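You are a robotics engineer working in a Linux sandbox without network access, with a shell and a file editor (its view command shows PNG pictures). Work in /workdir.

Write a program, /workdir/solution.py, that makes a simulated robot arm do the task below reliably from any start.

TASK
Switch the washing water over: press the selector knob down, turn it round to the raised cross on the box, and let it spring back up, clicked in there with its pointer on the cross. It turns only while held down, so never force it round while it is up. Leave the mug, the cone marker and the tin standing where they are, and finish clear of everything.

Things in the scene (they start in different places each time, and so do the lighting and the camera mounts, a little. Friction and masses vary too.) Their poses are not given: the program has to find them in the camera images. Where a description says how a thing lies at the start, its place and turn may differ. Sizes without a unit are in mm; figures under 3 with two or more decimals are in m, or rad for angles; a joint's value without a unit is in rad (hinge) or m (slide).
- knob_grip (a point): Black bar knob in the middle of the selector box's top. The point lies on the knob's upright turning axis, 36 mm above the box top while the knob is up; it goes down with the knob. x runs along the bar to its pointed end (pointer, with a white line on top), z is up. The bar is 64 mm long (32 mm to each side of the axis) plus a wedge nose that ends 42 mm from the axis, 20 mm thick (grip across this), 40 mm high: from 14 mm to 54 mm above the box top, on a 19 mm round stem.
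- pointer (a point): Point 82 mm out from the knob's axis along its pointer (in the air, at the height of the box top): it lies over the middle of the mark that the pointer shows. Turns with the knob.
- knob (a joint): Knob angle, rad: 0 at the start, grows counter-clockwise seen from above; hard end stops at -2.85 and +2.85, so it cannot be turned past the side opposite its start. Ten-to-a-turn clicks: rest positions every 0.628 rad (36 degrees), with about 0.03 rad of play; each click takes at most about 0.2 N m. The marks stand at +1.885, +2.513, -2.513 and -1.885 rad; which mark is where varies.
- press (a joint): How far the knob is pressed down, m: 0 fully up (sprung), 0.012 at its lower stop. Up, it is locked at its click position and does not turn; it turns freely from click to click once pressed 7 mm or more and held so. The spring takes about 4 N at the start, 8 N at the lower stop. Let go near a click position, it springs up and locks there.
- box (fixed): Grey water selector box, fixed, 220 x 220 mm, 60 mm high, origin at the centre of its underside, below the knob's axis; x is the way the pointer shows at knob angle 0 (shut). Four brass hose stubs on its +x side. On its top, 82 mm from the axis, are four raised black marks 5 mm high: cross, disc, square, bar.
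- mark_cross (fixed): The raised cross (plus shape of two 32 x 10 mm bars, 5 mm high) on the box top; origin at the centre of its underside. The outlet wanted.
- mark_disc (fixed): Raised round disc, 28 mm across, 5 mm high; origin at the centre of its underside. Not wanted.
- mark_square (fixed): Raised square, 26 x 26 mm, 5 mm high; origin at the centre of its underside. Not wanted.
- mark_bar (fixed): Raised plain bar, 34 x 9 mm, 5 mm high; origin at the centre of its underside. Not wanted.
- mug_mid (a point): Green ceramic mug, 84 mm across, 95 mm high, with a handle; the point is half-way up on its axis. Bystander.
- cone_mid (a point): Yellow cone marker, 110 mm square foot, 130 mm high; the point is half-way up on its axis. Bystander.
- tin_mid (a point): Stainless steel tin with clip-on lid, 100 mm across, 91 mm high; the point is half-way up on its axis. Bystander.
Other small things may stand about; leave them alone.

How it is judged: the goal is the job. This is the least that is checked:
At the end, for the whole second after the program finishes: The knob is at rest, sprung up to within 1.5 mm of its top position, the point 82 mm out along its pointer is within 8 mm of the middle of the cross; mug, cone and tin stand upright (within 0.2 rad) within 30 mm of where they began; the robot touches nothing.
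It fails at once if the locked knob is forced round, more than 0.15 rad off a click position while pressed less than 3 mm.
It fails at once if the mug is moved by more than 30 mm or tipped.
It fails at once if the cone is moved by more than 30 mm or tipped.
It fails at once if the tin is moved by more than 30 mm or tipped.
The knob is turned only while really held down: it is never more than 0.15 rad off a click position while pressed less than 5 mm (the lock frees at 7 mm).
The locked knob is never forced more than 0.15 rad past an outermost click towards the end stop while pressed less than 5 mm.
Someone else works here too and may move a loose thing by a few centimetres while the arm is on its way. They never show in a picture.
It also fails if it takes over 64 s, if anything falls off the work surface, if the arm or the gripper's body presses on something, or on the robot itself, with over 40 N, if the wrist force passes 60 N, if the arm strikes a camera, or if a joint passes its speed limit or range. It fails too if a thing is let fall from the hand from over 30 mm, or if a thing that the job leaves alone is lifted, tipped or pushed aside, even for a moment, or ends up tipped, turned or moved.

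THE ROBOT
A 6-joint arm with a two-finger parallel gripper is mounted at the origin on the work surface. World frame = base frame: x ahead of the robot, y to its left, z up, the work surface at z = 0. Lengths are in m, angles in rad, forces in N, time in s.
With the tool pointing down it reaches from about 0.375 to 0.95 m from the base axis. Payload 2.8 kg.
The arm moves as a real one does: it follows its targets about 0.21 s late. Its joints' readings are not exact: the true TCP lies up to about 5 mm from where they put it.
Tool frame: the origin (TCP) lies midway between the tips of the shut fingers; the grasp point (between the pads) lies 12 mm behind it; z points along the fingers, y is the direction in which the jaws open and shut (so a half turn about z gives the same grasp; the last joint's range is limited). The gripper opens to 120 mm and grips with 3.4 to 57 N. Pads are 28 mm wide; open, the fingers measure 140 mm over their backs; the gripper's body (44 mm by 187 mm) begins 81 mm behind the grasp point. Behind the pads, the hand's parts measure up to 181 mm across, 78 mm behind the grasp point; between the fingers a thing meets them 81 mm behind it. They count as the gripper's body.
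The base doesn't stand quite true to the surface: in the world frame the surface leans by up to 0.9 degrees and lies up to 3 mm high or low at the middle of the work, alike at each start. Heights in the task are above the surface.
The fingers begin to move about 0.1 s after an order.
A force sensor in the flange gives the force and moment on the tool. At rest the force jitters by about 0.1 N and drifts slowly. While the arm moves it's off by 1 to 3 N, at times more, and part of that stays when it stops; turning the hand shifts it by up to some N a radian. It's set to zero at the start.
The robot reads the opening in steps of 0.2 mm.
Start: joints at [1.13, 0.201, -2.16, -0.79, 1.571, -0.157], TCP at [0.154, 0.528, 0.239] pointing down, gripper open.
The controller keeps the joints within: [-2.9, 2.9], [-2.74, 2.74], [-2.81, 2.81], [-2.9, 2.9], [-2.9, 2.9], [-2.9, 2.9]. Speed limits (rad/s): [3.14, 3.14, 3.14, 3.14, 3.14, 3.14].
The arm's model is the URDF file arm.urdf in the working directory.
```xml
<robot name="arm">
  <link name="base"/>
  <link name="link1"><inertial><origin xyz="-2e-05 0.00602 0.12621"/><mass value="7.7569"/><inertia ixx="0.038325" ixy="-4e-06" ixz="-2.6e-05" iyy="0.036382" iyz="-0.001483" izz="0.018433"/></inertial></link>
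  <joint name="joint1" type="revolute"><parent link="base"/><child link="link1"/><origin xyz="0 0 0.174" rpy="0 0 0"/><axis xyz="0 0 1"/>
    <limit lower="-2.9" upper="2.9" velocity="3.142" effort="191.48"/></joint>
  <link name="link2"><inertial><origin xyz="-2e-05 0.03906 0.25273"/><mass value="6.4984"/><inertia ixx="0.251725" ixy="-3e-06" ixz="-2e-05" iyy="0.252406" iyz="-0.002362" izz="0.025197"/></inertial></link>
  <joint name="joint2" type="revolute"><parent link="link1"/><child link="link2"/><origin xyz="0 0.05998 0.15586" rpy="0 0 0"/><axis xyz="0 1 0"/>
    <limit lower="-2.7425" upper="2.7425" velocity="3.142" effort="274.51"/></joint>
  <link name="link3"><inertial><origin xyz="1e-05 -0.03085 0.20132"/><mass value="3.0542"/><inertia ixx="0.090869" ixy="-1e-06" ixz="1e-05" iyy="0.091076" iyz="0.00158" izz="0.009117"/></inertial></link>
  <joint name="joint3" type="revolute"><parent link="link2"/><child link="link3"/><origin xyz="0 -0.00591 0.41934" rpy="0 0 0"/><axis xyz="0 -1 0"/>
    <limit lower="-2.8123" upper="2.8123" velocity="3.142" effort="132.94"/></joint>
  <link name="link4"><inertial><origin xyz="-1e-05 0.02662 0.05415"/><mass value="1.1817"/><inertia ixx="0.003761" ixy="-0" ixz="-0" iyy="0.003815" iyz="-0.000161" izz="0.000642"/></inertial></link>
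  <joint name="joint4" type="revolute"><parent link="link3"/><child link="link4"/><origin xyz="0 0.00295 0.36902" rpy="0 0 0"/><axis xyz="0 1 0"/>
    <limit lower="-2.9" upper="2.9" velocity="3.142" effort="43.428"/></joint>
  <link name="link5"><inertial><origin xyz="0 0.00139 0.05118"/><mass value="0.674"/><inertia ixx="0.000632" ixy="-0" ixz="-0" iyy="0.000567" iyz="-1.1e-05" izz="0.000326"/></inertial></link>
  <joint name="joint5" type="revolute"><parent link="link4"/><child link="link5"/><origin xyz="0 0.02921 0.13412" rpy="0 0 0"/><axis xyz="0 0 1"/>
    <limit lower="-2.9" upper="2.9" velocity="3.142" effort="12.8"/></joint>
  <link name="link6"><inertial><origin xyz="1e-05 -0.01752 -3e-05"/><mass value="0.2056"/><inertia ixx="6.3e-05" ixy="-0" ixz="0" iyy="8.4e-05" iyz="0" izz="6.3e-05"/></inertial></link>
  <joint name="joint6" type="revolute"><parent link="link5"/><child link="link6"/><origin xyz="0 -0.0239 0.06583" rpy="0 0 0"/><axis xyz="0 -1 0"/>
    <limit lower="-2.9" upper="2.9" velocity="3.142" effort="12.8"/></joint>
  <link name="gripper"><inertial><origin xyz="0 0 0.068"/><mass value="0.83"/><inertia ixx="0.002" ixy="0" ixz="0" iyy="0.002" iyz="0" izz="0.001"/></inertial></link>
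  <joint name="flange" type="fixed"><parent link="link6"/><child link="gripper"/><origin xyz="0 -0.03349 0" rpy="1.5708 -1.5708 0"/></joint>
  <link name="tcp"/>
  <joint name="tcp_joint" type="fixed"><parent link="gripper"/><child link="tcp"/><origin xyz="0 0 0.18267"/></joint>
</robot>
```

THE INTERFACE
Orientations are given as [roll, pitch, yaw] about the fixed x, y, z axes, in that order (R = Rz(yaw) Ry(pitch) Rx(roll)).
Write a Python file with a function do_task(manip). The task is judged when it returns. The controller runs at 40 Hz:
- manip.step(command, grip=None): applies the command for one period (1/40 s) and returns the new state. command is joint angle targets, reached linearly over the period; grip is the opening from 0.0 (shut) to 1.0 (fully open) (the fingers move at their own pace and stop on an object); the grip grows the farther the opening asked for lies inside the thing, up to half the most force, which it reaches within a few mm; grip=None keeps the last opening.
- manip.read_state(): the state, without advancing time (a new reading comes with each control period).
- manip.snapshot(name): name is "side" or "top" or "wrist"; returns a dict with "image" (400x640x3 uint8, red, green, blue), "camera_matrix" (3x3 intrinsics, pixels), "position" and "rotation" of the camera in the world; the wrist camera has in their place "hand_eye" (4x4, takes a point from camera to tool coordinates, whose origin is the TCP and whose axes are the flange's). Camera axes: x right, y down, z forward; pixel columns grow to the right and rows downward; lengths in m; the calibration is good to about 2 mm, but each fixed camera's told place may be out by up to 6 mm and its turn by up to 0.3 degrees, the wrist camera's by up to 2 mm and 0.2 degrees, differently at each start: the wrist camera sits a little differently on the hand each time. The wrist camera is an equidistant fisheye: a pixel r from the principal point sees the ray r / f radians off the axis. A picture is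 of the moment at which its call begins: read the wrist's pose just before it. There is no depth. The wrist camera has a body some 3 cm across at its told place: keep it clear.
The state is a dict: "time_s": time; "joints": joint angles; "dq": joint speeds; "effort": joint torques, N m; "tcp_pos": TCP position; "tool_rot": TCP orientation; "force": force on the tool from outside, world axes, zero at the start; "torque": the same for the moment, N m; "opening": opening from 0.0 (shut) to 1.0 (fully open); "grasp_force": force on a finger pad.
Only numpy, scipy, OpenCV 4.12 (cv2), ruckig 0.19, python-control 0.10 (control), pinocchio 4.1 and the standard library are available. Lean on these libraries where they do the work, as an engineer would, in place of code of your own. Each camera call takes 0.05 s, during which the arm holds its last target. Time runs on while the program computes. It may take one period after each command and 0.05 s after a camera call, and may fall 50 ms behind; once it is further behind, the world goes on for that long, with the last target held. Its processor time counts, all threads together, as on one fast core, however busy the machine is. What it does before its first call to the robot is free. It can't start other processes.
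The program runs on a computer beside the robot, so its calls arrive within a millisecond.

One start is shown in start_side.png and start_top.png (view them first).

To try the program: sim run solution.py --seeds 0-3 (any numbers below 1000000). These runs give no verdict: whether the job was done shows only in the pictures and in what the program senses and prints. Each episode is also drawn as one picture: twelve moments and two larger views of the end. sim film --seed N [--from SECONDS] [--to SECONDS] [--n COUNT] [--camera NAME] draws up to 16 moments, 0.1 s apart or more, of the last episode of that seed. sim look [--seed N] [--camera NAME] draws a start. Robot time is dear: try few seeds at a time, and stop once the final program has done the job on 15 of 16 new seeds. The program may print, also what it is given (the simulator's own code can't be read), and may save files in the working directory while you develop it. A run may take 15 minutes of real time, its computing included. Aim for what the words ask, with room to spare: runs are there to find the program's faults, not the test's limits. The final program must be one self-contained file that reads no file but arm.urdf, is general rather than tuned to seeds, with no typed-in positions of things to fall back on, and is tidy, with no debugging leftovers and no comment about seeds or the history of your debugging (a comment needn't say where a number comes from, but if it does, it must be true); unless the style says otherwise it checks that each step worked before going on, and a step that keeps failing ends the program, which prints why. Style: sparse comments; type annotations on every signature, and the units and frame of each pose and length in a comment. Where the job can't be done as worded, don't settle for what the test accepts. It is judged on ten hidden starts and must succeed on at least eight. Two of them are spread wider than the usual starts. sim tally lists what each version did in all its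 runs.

```bash
cd /workdir; ls -la; cat arm.urdf | head -50; sim --help; nproc
```

View /workdir/start_side.png

View /workdir/start_top.png

```text
total 680
drwxr-xr-x  3 agent agent   4096 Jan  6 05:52 .
drwxr-xr-x 23 root  root    4096 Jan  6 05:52 ..
-rw-r--r--  1 agent agent   3051 Jan  1  1970 arm.urdf
drwxr-xr-x  2 agent agent   4096 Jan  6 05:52 pics
-rw-r--r--  1 agent agent 329142 Jan  1  1970 start_side.png
-rw-r--r--  1 agent agent 345090 Jan  1  1970 start_top.png
<robot name="arm">
  <link name="base"/>
  <link name="link1"><inertial><origin xyz="-2e-05 0.00602 0.12621"/><mass value="7.7569"/><inertia ixx="0.038325" ixy="-4e-06" ixz="-2.6e-05" iyy="0.036382" iyz="-0.001483" izz="0.018433"/></inertial></link>
  <joint name="joint1" type="revolute"><parent link="base"/><child link="link1"/><origin xyz="0 0 0.174" rpy="0 0 0"/><axis xyz="0 0 1"/>
    <limit lower="-2.9" upper="2.9" velocity="3.142" effort="191.48"/></joint>
  <link name="link2"><inertial><origin xyz="-2e-05 0.03906 0.25273"/><mass value="6.4984"/><inertia ixx="0.251725" ixy="-3e-06" ixz="-2e-05" iyy="0.252406" iyz="-0.002362" izz="0.025197"/></inertial></link>
  <joint name="joint2" type="revolute"><parent link="link1"/><child link="link2"/><origin xyz="0 0.05998 0.15586" rpy="0 0 0"/><axis xyz="0 1 0"/>
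    <limit lower="-2.7425" upper="2.7425" velocity="3.142" effort="274.51"/></joint>
  <link name="link3"><inertial><origin xyz="1e-05 -0.03085 0.20132"/><mass value="3.0542"/><inertia ixx="0.090869" ixy="-1e-06" ixz="1e-05" iyy="0.091076" iyz="0.00158" izz="0.009117"/></inertial></link>
  <joint name="joint3" type="revolute"><parent link="link2"/><child link="link3"/><origin xyz="0 -0.00591 0.41934" rpy="0 0 0"/><axis xyz="0 -1 0"/>
    <limit lower="-2.8123" upper="2.8123" velocity="3.142" effort="132.94"/></joint>
  <link name="link4"><inertial><origin xyz="-1e-05 0.02662 0.05415"/><mass value="1.1817"/><inertia ixx="0.003761" ixy="-0" ixz="-0" iyy="0.003815" iyz="-0.000161" izz="0.000642"/></inertial></link>
  <joint name="joint4" type="revolute"><parent link="link3"/><child link="link4"/><origin xyz="0 0.00295 0.36902" rpy="0 0 0"/><axis xyz="0 1 0"/>
    <limit lower="-2.9" upper="2.9" velocity="3.142" effort="43.428"/></joint>
  <link name="link5"><inertial><origin xyz="0 0.00139 0.05118"/><mass value="0.674"/><inertia ixx="0.000632" ixy="-0" ixz="-0" iyy="0.000567" iyz="-1.1e-05" izz="0.000326"/></inertial></link>
  <joint name="joint5" type="revolute"><parent link="link4"/><child link="link5"/><origin xyz="0 0.02921 0.13412" rpy="0 0 0"/><axis xyz="0 0 1"/>
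    <limit lower="-2.9" upper="2.9" velocity="3.142" effort="12.8"/></joint>
  <link name="link6"><inertial><origin xyz="1e-05 -0.01752 -3e-05"/><mass value="0.2056"/><inertia ixx="6.3e-05" ixy="-0" ixz="0" iyy="8.4e-05" iyz="0" izz="6.3e-05"/></inertial></link>
  <joint name="joint6" type="revolute"><parent link="link5"/><child link="link6"/><origin xyz="0 -0.0239 0.06583" rpy="0 0 0"/><axis xyz="0 -1 0"/>
    <limit lower="-2.9" upper="2.9" velocity="3.142" effort="12.8"/></joint>
  <link name="gripper"><inertial><origin xyz="0 0 0.068"/><mass value="0.83"/><inertia ixx="0.002" ixy="0" ixz="0" iyy="0.002" iyz="0" izz="0.001"/></inertial></link>
  <joint name="flange" type="fixed"><parent link="link6"/><child link="gripper"/><origin xyz="0 -0.03349 0" rpy="1.5708 -1.5708 0"/></joint>
  <link name="tcp"/>
  <joint name="tcp_joint" type="fixed"><parent link="gripper"/><child link="tcp"/><origin xyz="0 0 0.18267"/></joint>
</robot>usage: sim [-h] {run,look,film,tally} ...

positional arguments:
  {run,look,film,tally}

options:
  -h, --help            show this help message and exit
4
```

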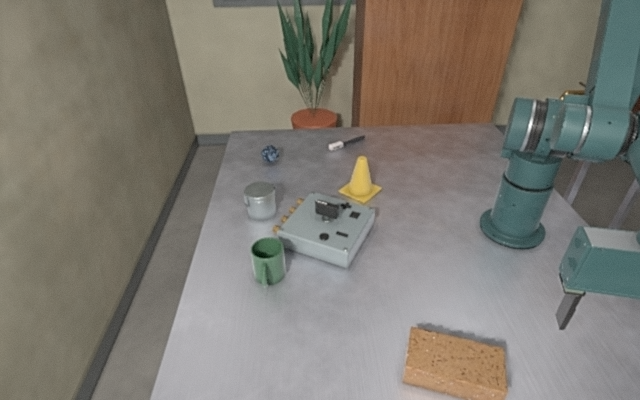

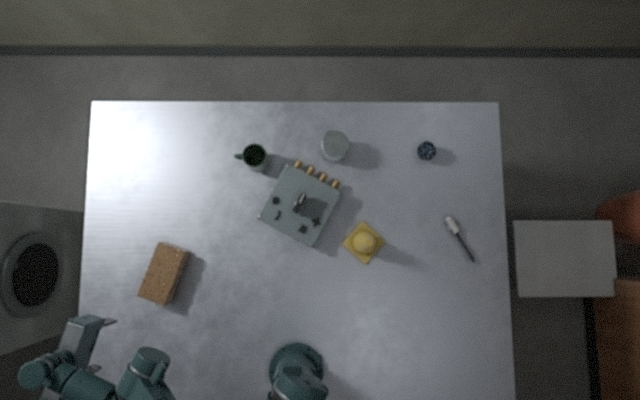

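```bash
cd /workdir; for c in run look film tally; do sim $c --help; done; ls pics; for s in 1 2 3 4 5 6; do sim look --seed $s --camera top; done; sim look --seed 1 --camera wrist; ls pics; python3 -c "import cv2,pinocchio,ruckig;print(1)"
```

```text
usage: sim run [-h] [--seeds SEEDS] [--film] program

positional arguments:
  program

options:
  -h, --help     show this help message and exit
  --seeds SEEDS
  --film
usage: sim look [-h] [--seed SEED] [--camera CAMERA]

options:
  -h, --help       show this help message and exit
  --seed SEED
  --camera CAMERA
usage: sim film [-h] [--seed SEED] [--from START] [--to STOP] [--n N]
                [--camera CAMERA]

options:
  -h, --help       show this help message and exit
  --seed SEED
  --from START
  --to STOP
  --n N
  --camera CAMERA
usage: sim tally [-h] [program]

positional arguments:
  program

options:
  -h, --help  show this help message and exit
picture: /workdir/pics/look_1.png
picture: /workdir/pics/look_2.png
picture: /workdir/pics/look_3.png
picture: /workdir/pics/look_4.png
picture: /workdir/pics/look_5.png
picture: /workdir/pics/look_6.png
picture: /workdir/pics/look_7.png
look_1.png
look_2.png
look_3.png
look_4.png
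look_5.png
look_6.png
look_7.png
1
```

```bash
cd /workdir; python3 -c "
import cv2,numpy as np
I=[cv2.imread(f'pics/look_{i}.png') for i in range(1,8)]
print([i.shape for i in I])
cv2.imwrite('m.png',np.vstack([np.hstack(I[0:2]),np.hstack(I[2:4]),np.hstack(I[4:6])]))"
```

View /workdir/m.png

View /workdir/pics/look_7.png

```text
[(400, 640, 3), (400, 640, 3), (400, 640, 3), (400, 640, 3), (400, 640, 3), (400, 640, 3), (400, 640, 3)]
```

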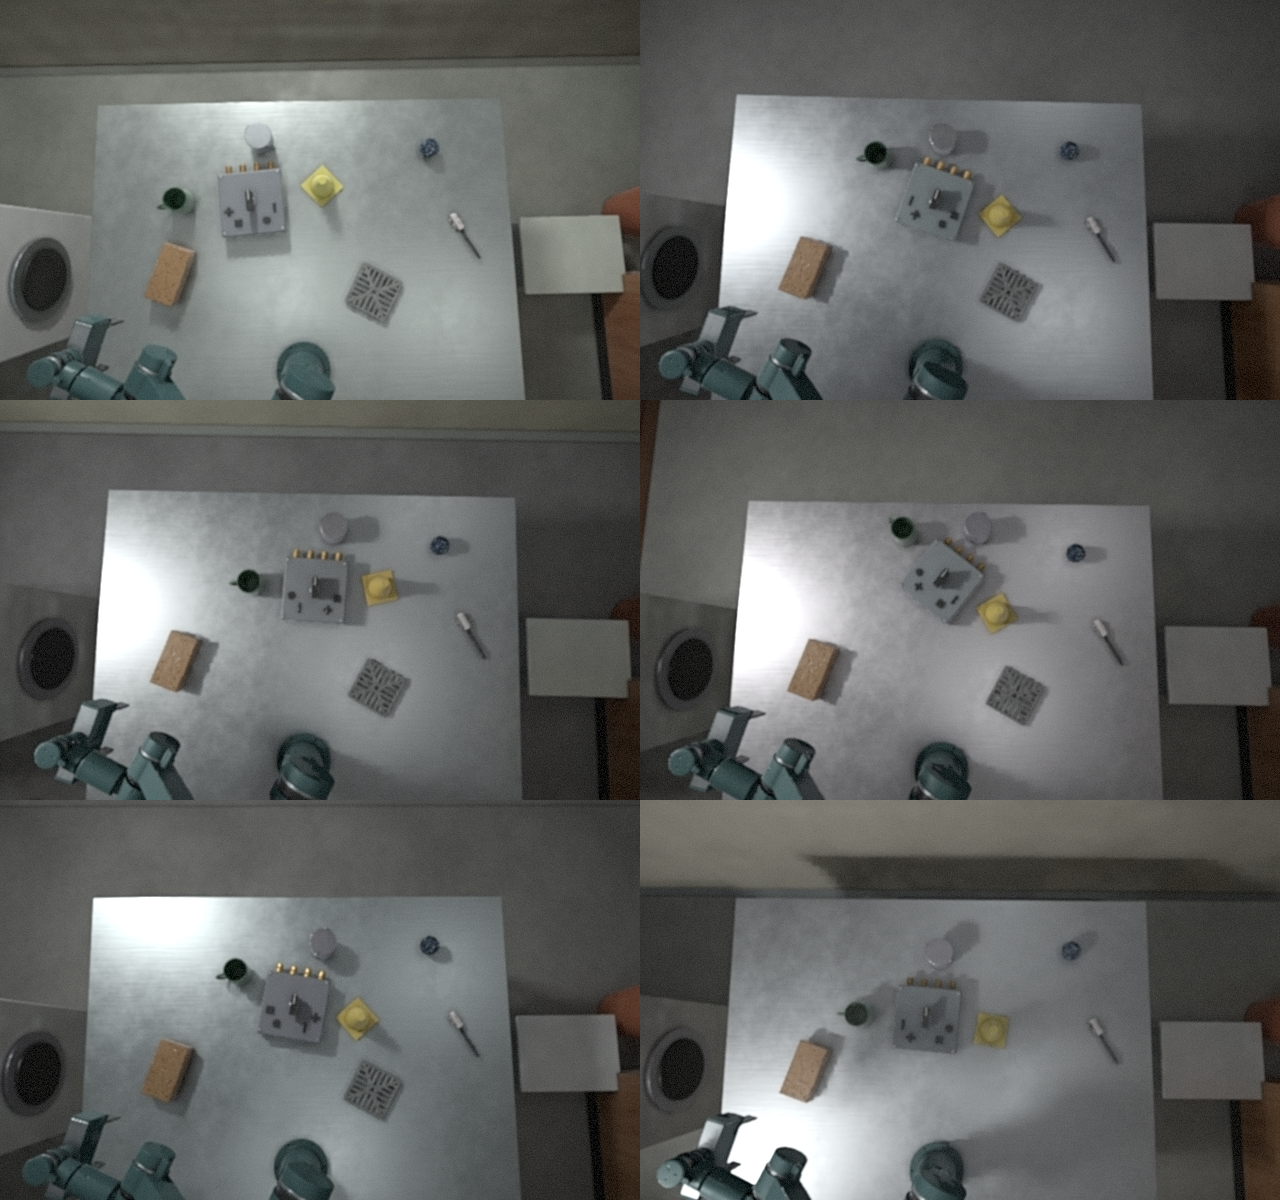

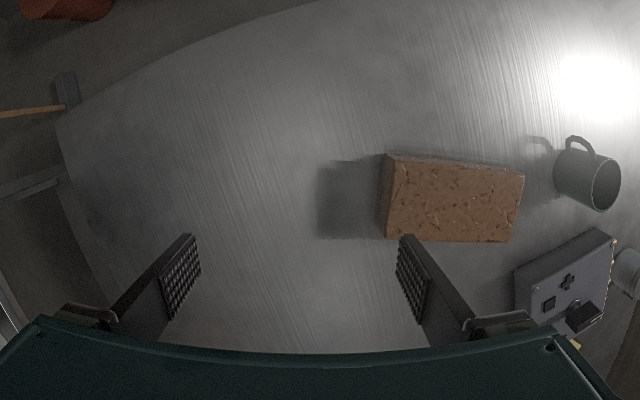

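```bash
cd /workdir; mkdir -p d; cat > probe.py <<'E'
import pickle, time, numpy as np
def do_task(manip):
    s=manip.read_state(); d={n:manip.snapshot(n) for n in ('top','side','wrist')}
    np.set_printoptions(precision=4,suppress=True)
    print(s)
    for n in d: print(n,{k:v for k,v in d[n].items() if k!='image'})
    d['state']=s
    pickle.dump(d,open(f'd/start_{time.time_ns()}.pkl','wb'))
E
sim run probe.py --seeds 1-2; ls d
```

```text
seed 1: ran (1.45 s)
  peaks (forces smoothed over 0.04 s; joint_speed as a share of its limit): {'wrist_N': 0.03, 'joint_speed': 0.0}
  printed:
    {'time_s': 0.0, 'joints': array([ 1.1295,  0.2008, -2.1606, -0.7857,  1.5707, -0.1574]), 'dq': array([-0.0007, -0.0002,  0.0007, -0.0005, -0.0005,  0.0007]), 'effort': array([  0.345 , -40.9307,  23.652 ,  -3.8615,   0.0292,   0.0051]), 'tcp_pos': array([0.1535, 0.5269, 0.2374]), 'tool_rot': array([-3.1409,  0.0049,  1.2869]), 'force': array([0., 0., 0.]), 'torque': array([0.005 , 0.0033, 0.0019]), 'grasp_force': 0.0, 'opening': 1.0002081945369754}
    top {'camera_matrix': array([[384.9781,   0.    , 319.2325],
           [  0.    , 384.9781, 199.146 ],
           [  0.    ,   0.    ,   1.    ]]), 'position': array([ 0.3937, -0.058 ,  1.3711]), 'rotation': array([-3.0089,  0.0035, -1.5908])}
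    side {'camera_matrix': array([[388.6757,   0.    , 322.3815],
           [  0.    , 388.6757, 204.7416],
           [  0.    ,   0.    ,   1.    ]]), 'position': array([0.6264, 0.8732, 0.7618]), 'rotation': array([-2.1983,  0.0312,  3.0551])}
    wrist {'camera_matrix': array([[309.7069,   0.    , 315.0832],
           [  0.    , 309.7069, 199.4958],
           [  0.    ,   0.    ,   1.    ]]), 'hand_eye': array([[-0.    , -0.9542, -0.2992,  0.0837],
           [ 1.    , -0.0004,  0.001 ,  0.0096],
           [-0.0011, -0.2992,  0.9542, -0.1628],
           [ 0.    ,  0.    ,  0.    ,  1.    ]])}
seed 2: ran (1.45 s)
  peaks (forces smoothed over 0.04 s; joint_speed as a share of its limit): {'wrist_N': 0.03, 'joint_speed': 0.0}
  printed:
    {'time_s': 0.0, 'joints': array([ 1.1295,  0.2008, -2.1606, -0.7857,  1.5707, -0.1574]), 'dq': array([-0.0008, -0.0007,  0.0019, -0.0002, -0.0008, -0.0006]), 'effort': array([  0.3439, -40.9355,  23.6491,  -3.8624,   0.0237,  -0.0039]), 'tcp_pos': array([0.1535, 0.5269, 0.2374]), 'tool_rot': array([-3.1409,  0.0049,  1.2869]), 'force': array([0., 0., 0.]), 'torque': array([-0.0001,  0.0007,  0.0005]), 'grasp_force': 0.0, 'opening': 1.0002081945369754}
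    top {'camera_matrix': array([[384.9781,   0.    , 319.2325],
           [  0.    , 384.9781, 199.146 ],
           [  0.    ,   0.    ,   1.    ]]), 'position': array([ 0.405 , -0.0411,  1.3765]), 'rotation': array([-3.0128, -0.0244, -1.5566])}
    side {'camera_matrix': array([[388.6757,   0.    , 322.3815],
           [  0.    , 388.6757, 204.7416],
           [  0.    ,   0.    ,   1.    ]]), 'position': array([0.6224, 0.8772, 0.7835]), 'rotation': array([-2.2054,  0.0104,  3.0957])}
    wrist {'camera_matrix': array([[309.7069,   0.    , 315.0832],
           [  0.    , 309.7069, 199.4958],
           [  0.    ,   0.    ,   1.    ]]), 'hand_eye': array([[-0.    , -0.9542, -0.2992,  0.0837],
           [ 1.    , -0.0004,  0.001 ,  0.0096],
           [-0.0011, -0.2992,  0.9542, -0.1628],
           [ 0.    ,  0.    ,  0.    ,  1.    ]])}
2 run
start_1799214778675251100.pkl
start_1799214778793131958.pkl
```

```bash
cd /workdir; for s in $(seq 7 30); do sim look --seed $s --camera top; done | tail -1; cat > part_top.py <<'E'
import cv2, numpy as np
from scipy.spatial.transform import Rotation
BOX_H=0.06; MARK_R=0.082; MARK_ANGLES=np.array([3,4,-4,-3])*np.pi/5
def box_templates(yaw,res):
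    half=int(0.15/res); a=np.arange(-half,half+1)*res
    gx,gy=np.meshgrid(a,a,indexing='ij')
    x=np.cos(yaw)*gx+np.sin(yaw)*gy; y=-np.sin(yaw)*gx+np.cos(yaw)*gy
    dark=((abs(x-0.003)<0.035)&(abs(y)<0.01)).astype(np.float32)*0.5
    for t in MARK_ANGLES: dark[np.hypot(x-MARK_R*np.cos(t),y-MARK_R*np.sin(t))<0.013]=1
    brass=((abs(x-0.125)<0.015)&(abs(y)<0.085)).astype(np.float32)
    top=(np.maximum(abs(x),abs(y))<0.1)
    dark=cv2.GaussianBlur(dark,(0,0),1.0)
    return dark,brass,top
def rect(shot,res=0.004):
    xs=np.arange(0.15,1.15,res); ys=np.arange(-0.75,0.75,res)
    g=np.stack([*np.meshgrid(xs,ys,indexing='ij'),np.full((len(xs),len(ys)),BOX_H)],-1)
    c=(g-shot['position'])@Rotation.from_euler('xyz',shot['rotation']).as_matrix()
    uv=(c/c[...,2:])@shot['camera_matrix'].T
    return xs,ys,cv2.remap(shot['image'],uv[...,0].astype('f4'),uv[...,1].astype('f4'),cv2.INTER_LINEAR,borderMode=cv2.BORDER_REPLICATE)
def find(shot,res=0.004):
    xs,ys,im=rect(shot,res)
    f=im.astype('f4')+8
    g=np.log(f.mean(2))
    dark=cv2.morphologyEx(g,cv2.MORPH_BLACKHAT,cv2.getStructuringElement(cv2.MORPH_ELLIPSE,(11,11)))
    brass=np.clip(np.log(f[...,0]/f[...,2]),0,0.6)
    out=[]
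    for yaw in np.arange(-np.pi,np.pi,np.pi/36):
        d,b,top=box_templates(yaw,res)
        s1=cv2.matchTemplate(dark,d,cv2.TM_CCOEFF_NORMED,mask=top.astype('f4'))
        s1=np.nan_to_num(s1,posinf=0,neginf=0)
        s2=cv2.matchTemplate(brass,b,cv2.TM_CCOEFF_NORMED)
        s=s1+0.5*s2
        i,j=np.unravel_index(s.argmax(),s.shape); h=len(d)//2
        out.append((s[i,j],xs[i+h],ys[j+h],yaw,s1[i,j],s2[i,j],i+h,j+h))
    out.sort(reverse=True)
    return out,im
if __name__=='__main__':
    import glob,pickle,time
    d=pickle.load(open(sorted(glob.glob('d/start*'))[0],'rb'))['top']
    T=[]
    for k in [1,2,3,4,5,6]+list(range(8,32)):
        d['image']=cv2.imread(f'pics/look_{k}.png')[...,::-1].copy()
        t=time.process_time();o,im=find(d);t=time.process_time()-t
        b=o[0]; far=[p for p in o if np.hypot(p[1]-b[1],p[2]-b[2])>0.03 or abs(p[3]-b[3])>0.3][0]
        print(k,np.round(b[:6],2),np.round(far[:6],2),round(t,2))
        c=cv2.resize(cv2.getRectSubPix(im,(100,100),(float(b[7]),float(b[6]))),(200,200))
        for a in MARK_ANGLES+b[3]: cv2.circle(c,(int(100+41*np.sin(a)),int(100+41*np.cos(a))),11,(255,0,0),1)
        T.append(c[...,::-1])
    cv2.imwrite('m.png',np.vstack([np.hstack(T[i:i+6]) for i in range(0,30,6)]))
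E
python3 part_top.py
```

View /workdir/m.png

```text
picture: /workdir/pics/look_31.png
1 [1.15 0.56 0.16 0.09 0.79 0.71] [ 0.78  0.75 -0.53 -0.7   0.28  1.  ] 1.55
2 [ 1.23  0.57  0.01 -0.35  0.85  0.76] [ 0.81  0.63  0.25 -2.01  0.32  0.98] 1.58
3 [ 1.2   0.61 -0.05 -0.09  0.83  0.76] [0.79 0.69 0.26 1.57 0.29 1.  ] 1.64
4 [ 1.09  0.64 -0.01 -0.61  0.85  0.48] [0.93 0.64 0.15 2.53 0.48 0.91] 1.59
5 [ 1.19  0.55  0.01 -0.17  0.84  0.7 ] [ 0.84  0.59  0.33 -2.71  0.37  0.94] 1.56
6 [ 1.19  0.51  0.04 -0.09  0.84  0.71] [ 0.78  0.6   0.35 -0.52  0.3   0.96] 1.47
8 [ 1.17  0.46  0.2  -0.44  0.79  0.78] [ 0.68  0.33  0.11 -1.48  0.51  0.33] 1.58
9 [1.18 0.61 0.14 0.17 0.82 0.72] [ 0.83  0.73 -0.38  2.79  0.33  1.  ] 1.62
10 [ 1.07  0.57 -0.06  0.61  0.83  0.48] [ 0.67  0.57 -0.22 -0.61  0.51  0.33] 1.57
11 [ 1.2   0.56 -0.13 -0.26  0.83  0.75] [ 0.85  0.75 -0.53 -2.79  0.35  1.  ] 1.57
12 [ 1.19  0.52  0.06 -0.09  0.8   0.78] [0.84 0.61 0.36 2.18 0.34 1.  ] 1.57
13 [ 1.19  0.53  0.14 -0.61  0.82  0.74] [ 0.73  0.72 -0.28 -1.13  0.23  1.  ] 1.65
14 [ 1.25  0.55 -0.   -0.    0.89  0.72] [0.9  0.62 0.36 0.26 0.4  1.  ] 1.61
15 [0.97 0.53 0.01 0.7  0.79 0.37] [0.71 0.69 0.41 0.26 0.21 1.  ] 1.41
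16 [ 1.08  0.52 -0.01 -0.79  0.8   0.56] [0.77 0.71 0.29 1.22 0.36 0.83] 1.47
17 [ 1.27  0.6  -0.18  0.09  0.88  0.78] [0.74 0.57 0.18 2.27 0.24 1.  ] 1.58
18 [ 1.21  0.55 -0.11 -0.09  0.85  0.73] [0.82 0.61 0.25 2.09 0.32 1.  ] 1.58
19 [ 1.2   0.55  0.09 -0.17  0.81  0.77] [0.71 0.81 0.35 0.17 0.28 0.85] 1.68
20 [ 1.17  0.46  0.22 -0.26  0.8   0.73] [ 0.76  0.39  0.58 -2.88  0.3   0.92] 1.5
21 [ 1.2   0.57 -0.09  0.17  0.81  0.78] [0.77 0.6  0.26 1.48 0.27 1.  ] 1.65
22 [ 1.21  0.5   0.09 -0.52  0.8   0.81] [0.8  0.57 0.31 2.01 0.3  1.  ] 1.48
23 [ 1.08  0.6  -0.26  0.44  0.8   0.56] [ 0.74  0.63  0.5  -2.71  0.24  1.  ] 1.51
24 [ 1.18  0.6   0.09 -0.35  0.82  0.71] [0.77 0.7  0.4  2.88 0.28 0.99] 1.65
25 [ 1.16  0.63 -0.04 -0.26  0.79  0.73] [ 0.83  0.71  0.31 -3.14  0.33  1.  ] 1.67
26 [ 1.18  0.57 -0.29  0.09  0.82  0.74] [0.76 0.75 0.4  0.52 0.26 1.  ] 1.55
27 [ 1.19  0.52 -0.16 -0.26  0.8   0.78] [ 0.82  0.75 -0.55 -2.71  0.32  1.  ] 1.61
28 [ 1.2   0.59 -0.13 -0.17  0.87  0.64] [ 0.82  0.73 -0.55 -3.14  0.33  0.98] 1.65
29 [ 1.2   0.59  0.19 -0.17  0.85  0.72] [0.75 0.51 0.33 2.97 0.47 0.55] 1.63
30 [ 1.22  0.57 -0.11  0.09  0.83  0.78] [0.76 0.62 0.2  1.66 0.26 1.  ] 1.29
31 [0.96 0.61 0.05 0.35 0.81 0.3 ] [ 0.71  0.74 -0.52 -2.88  0.22  0.97] 1.38
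```

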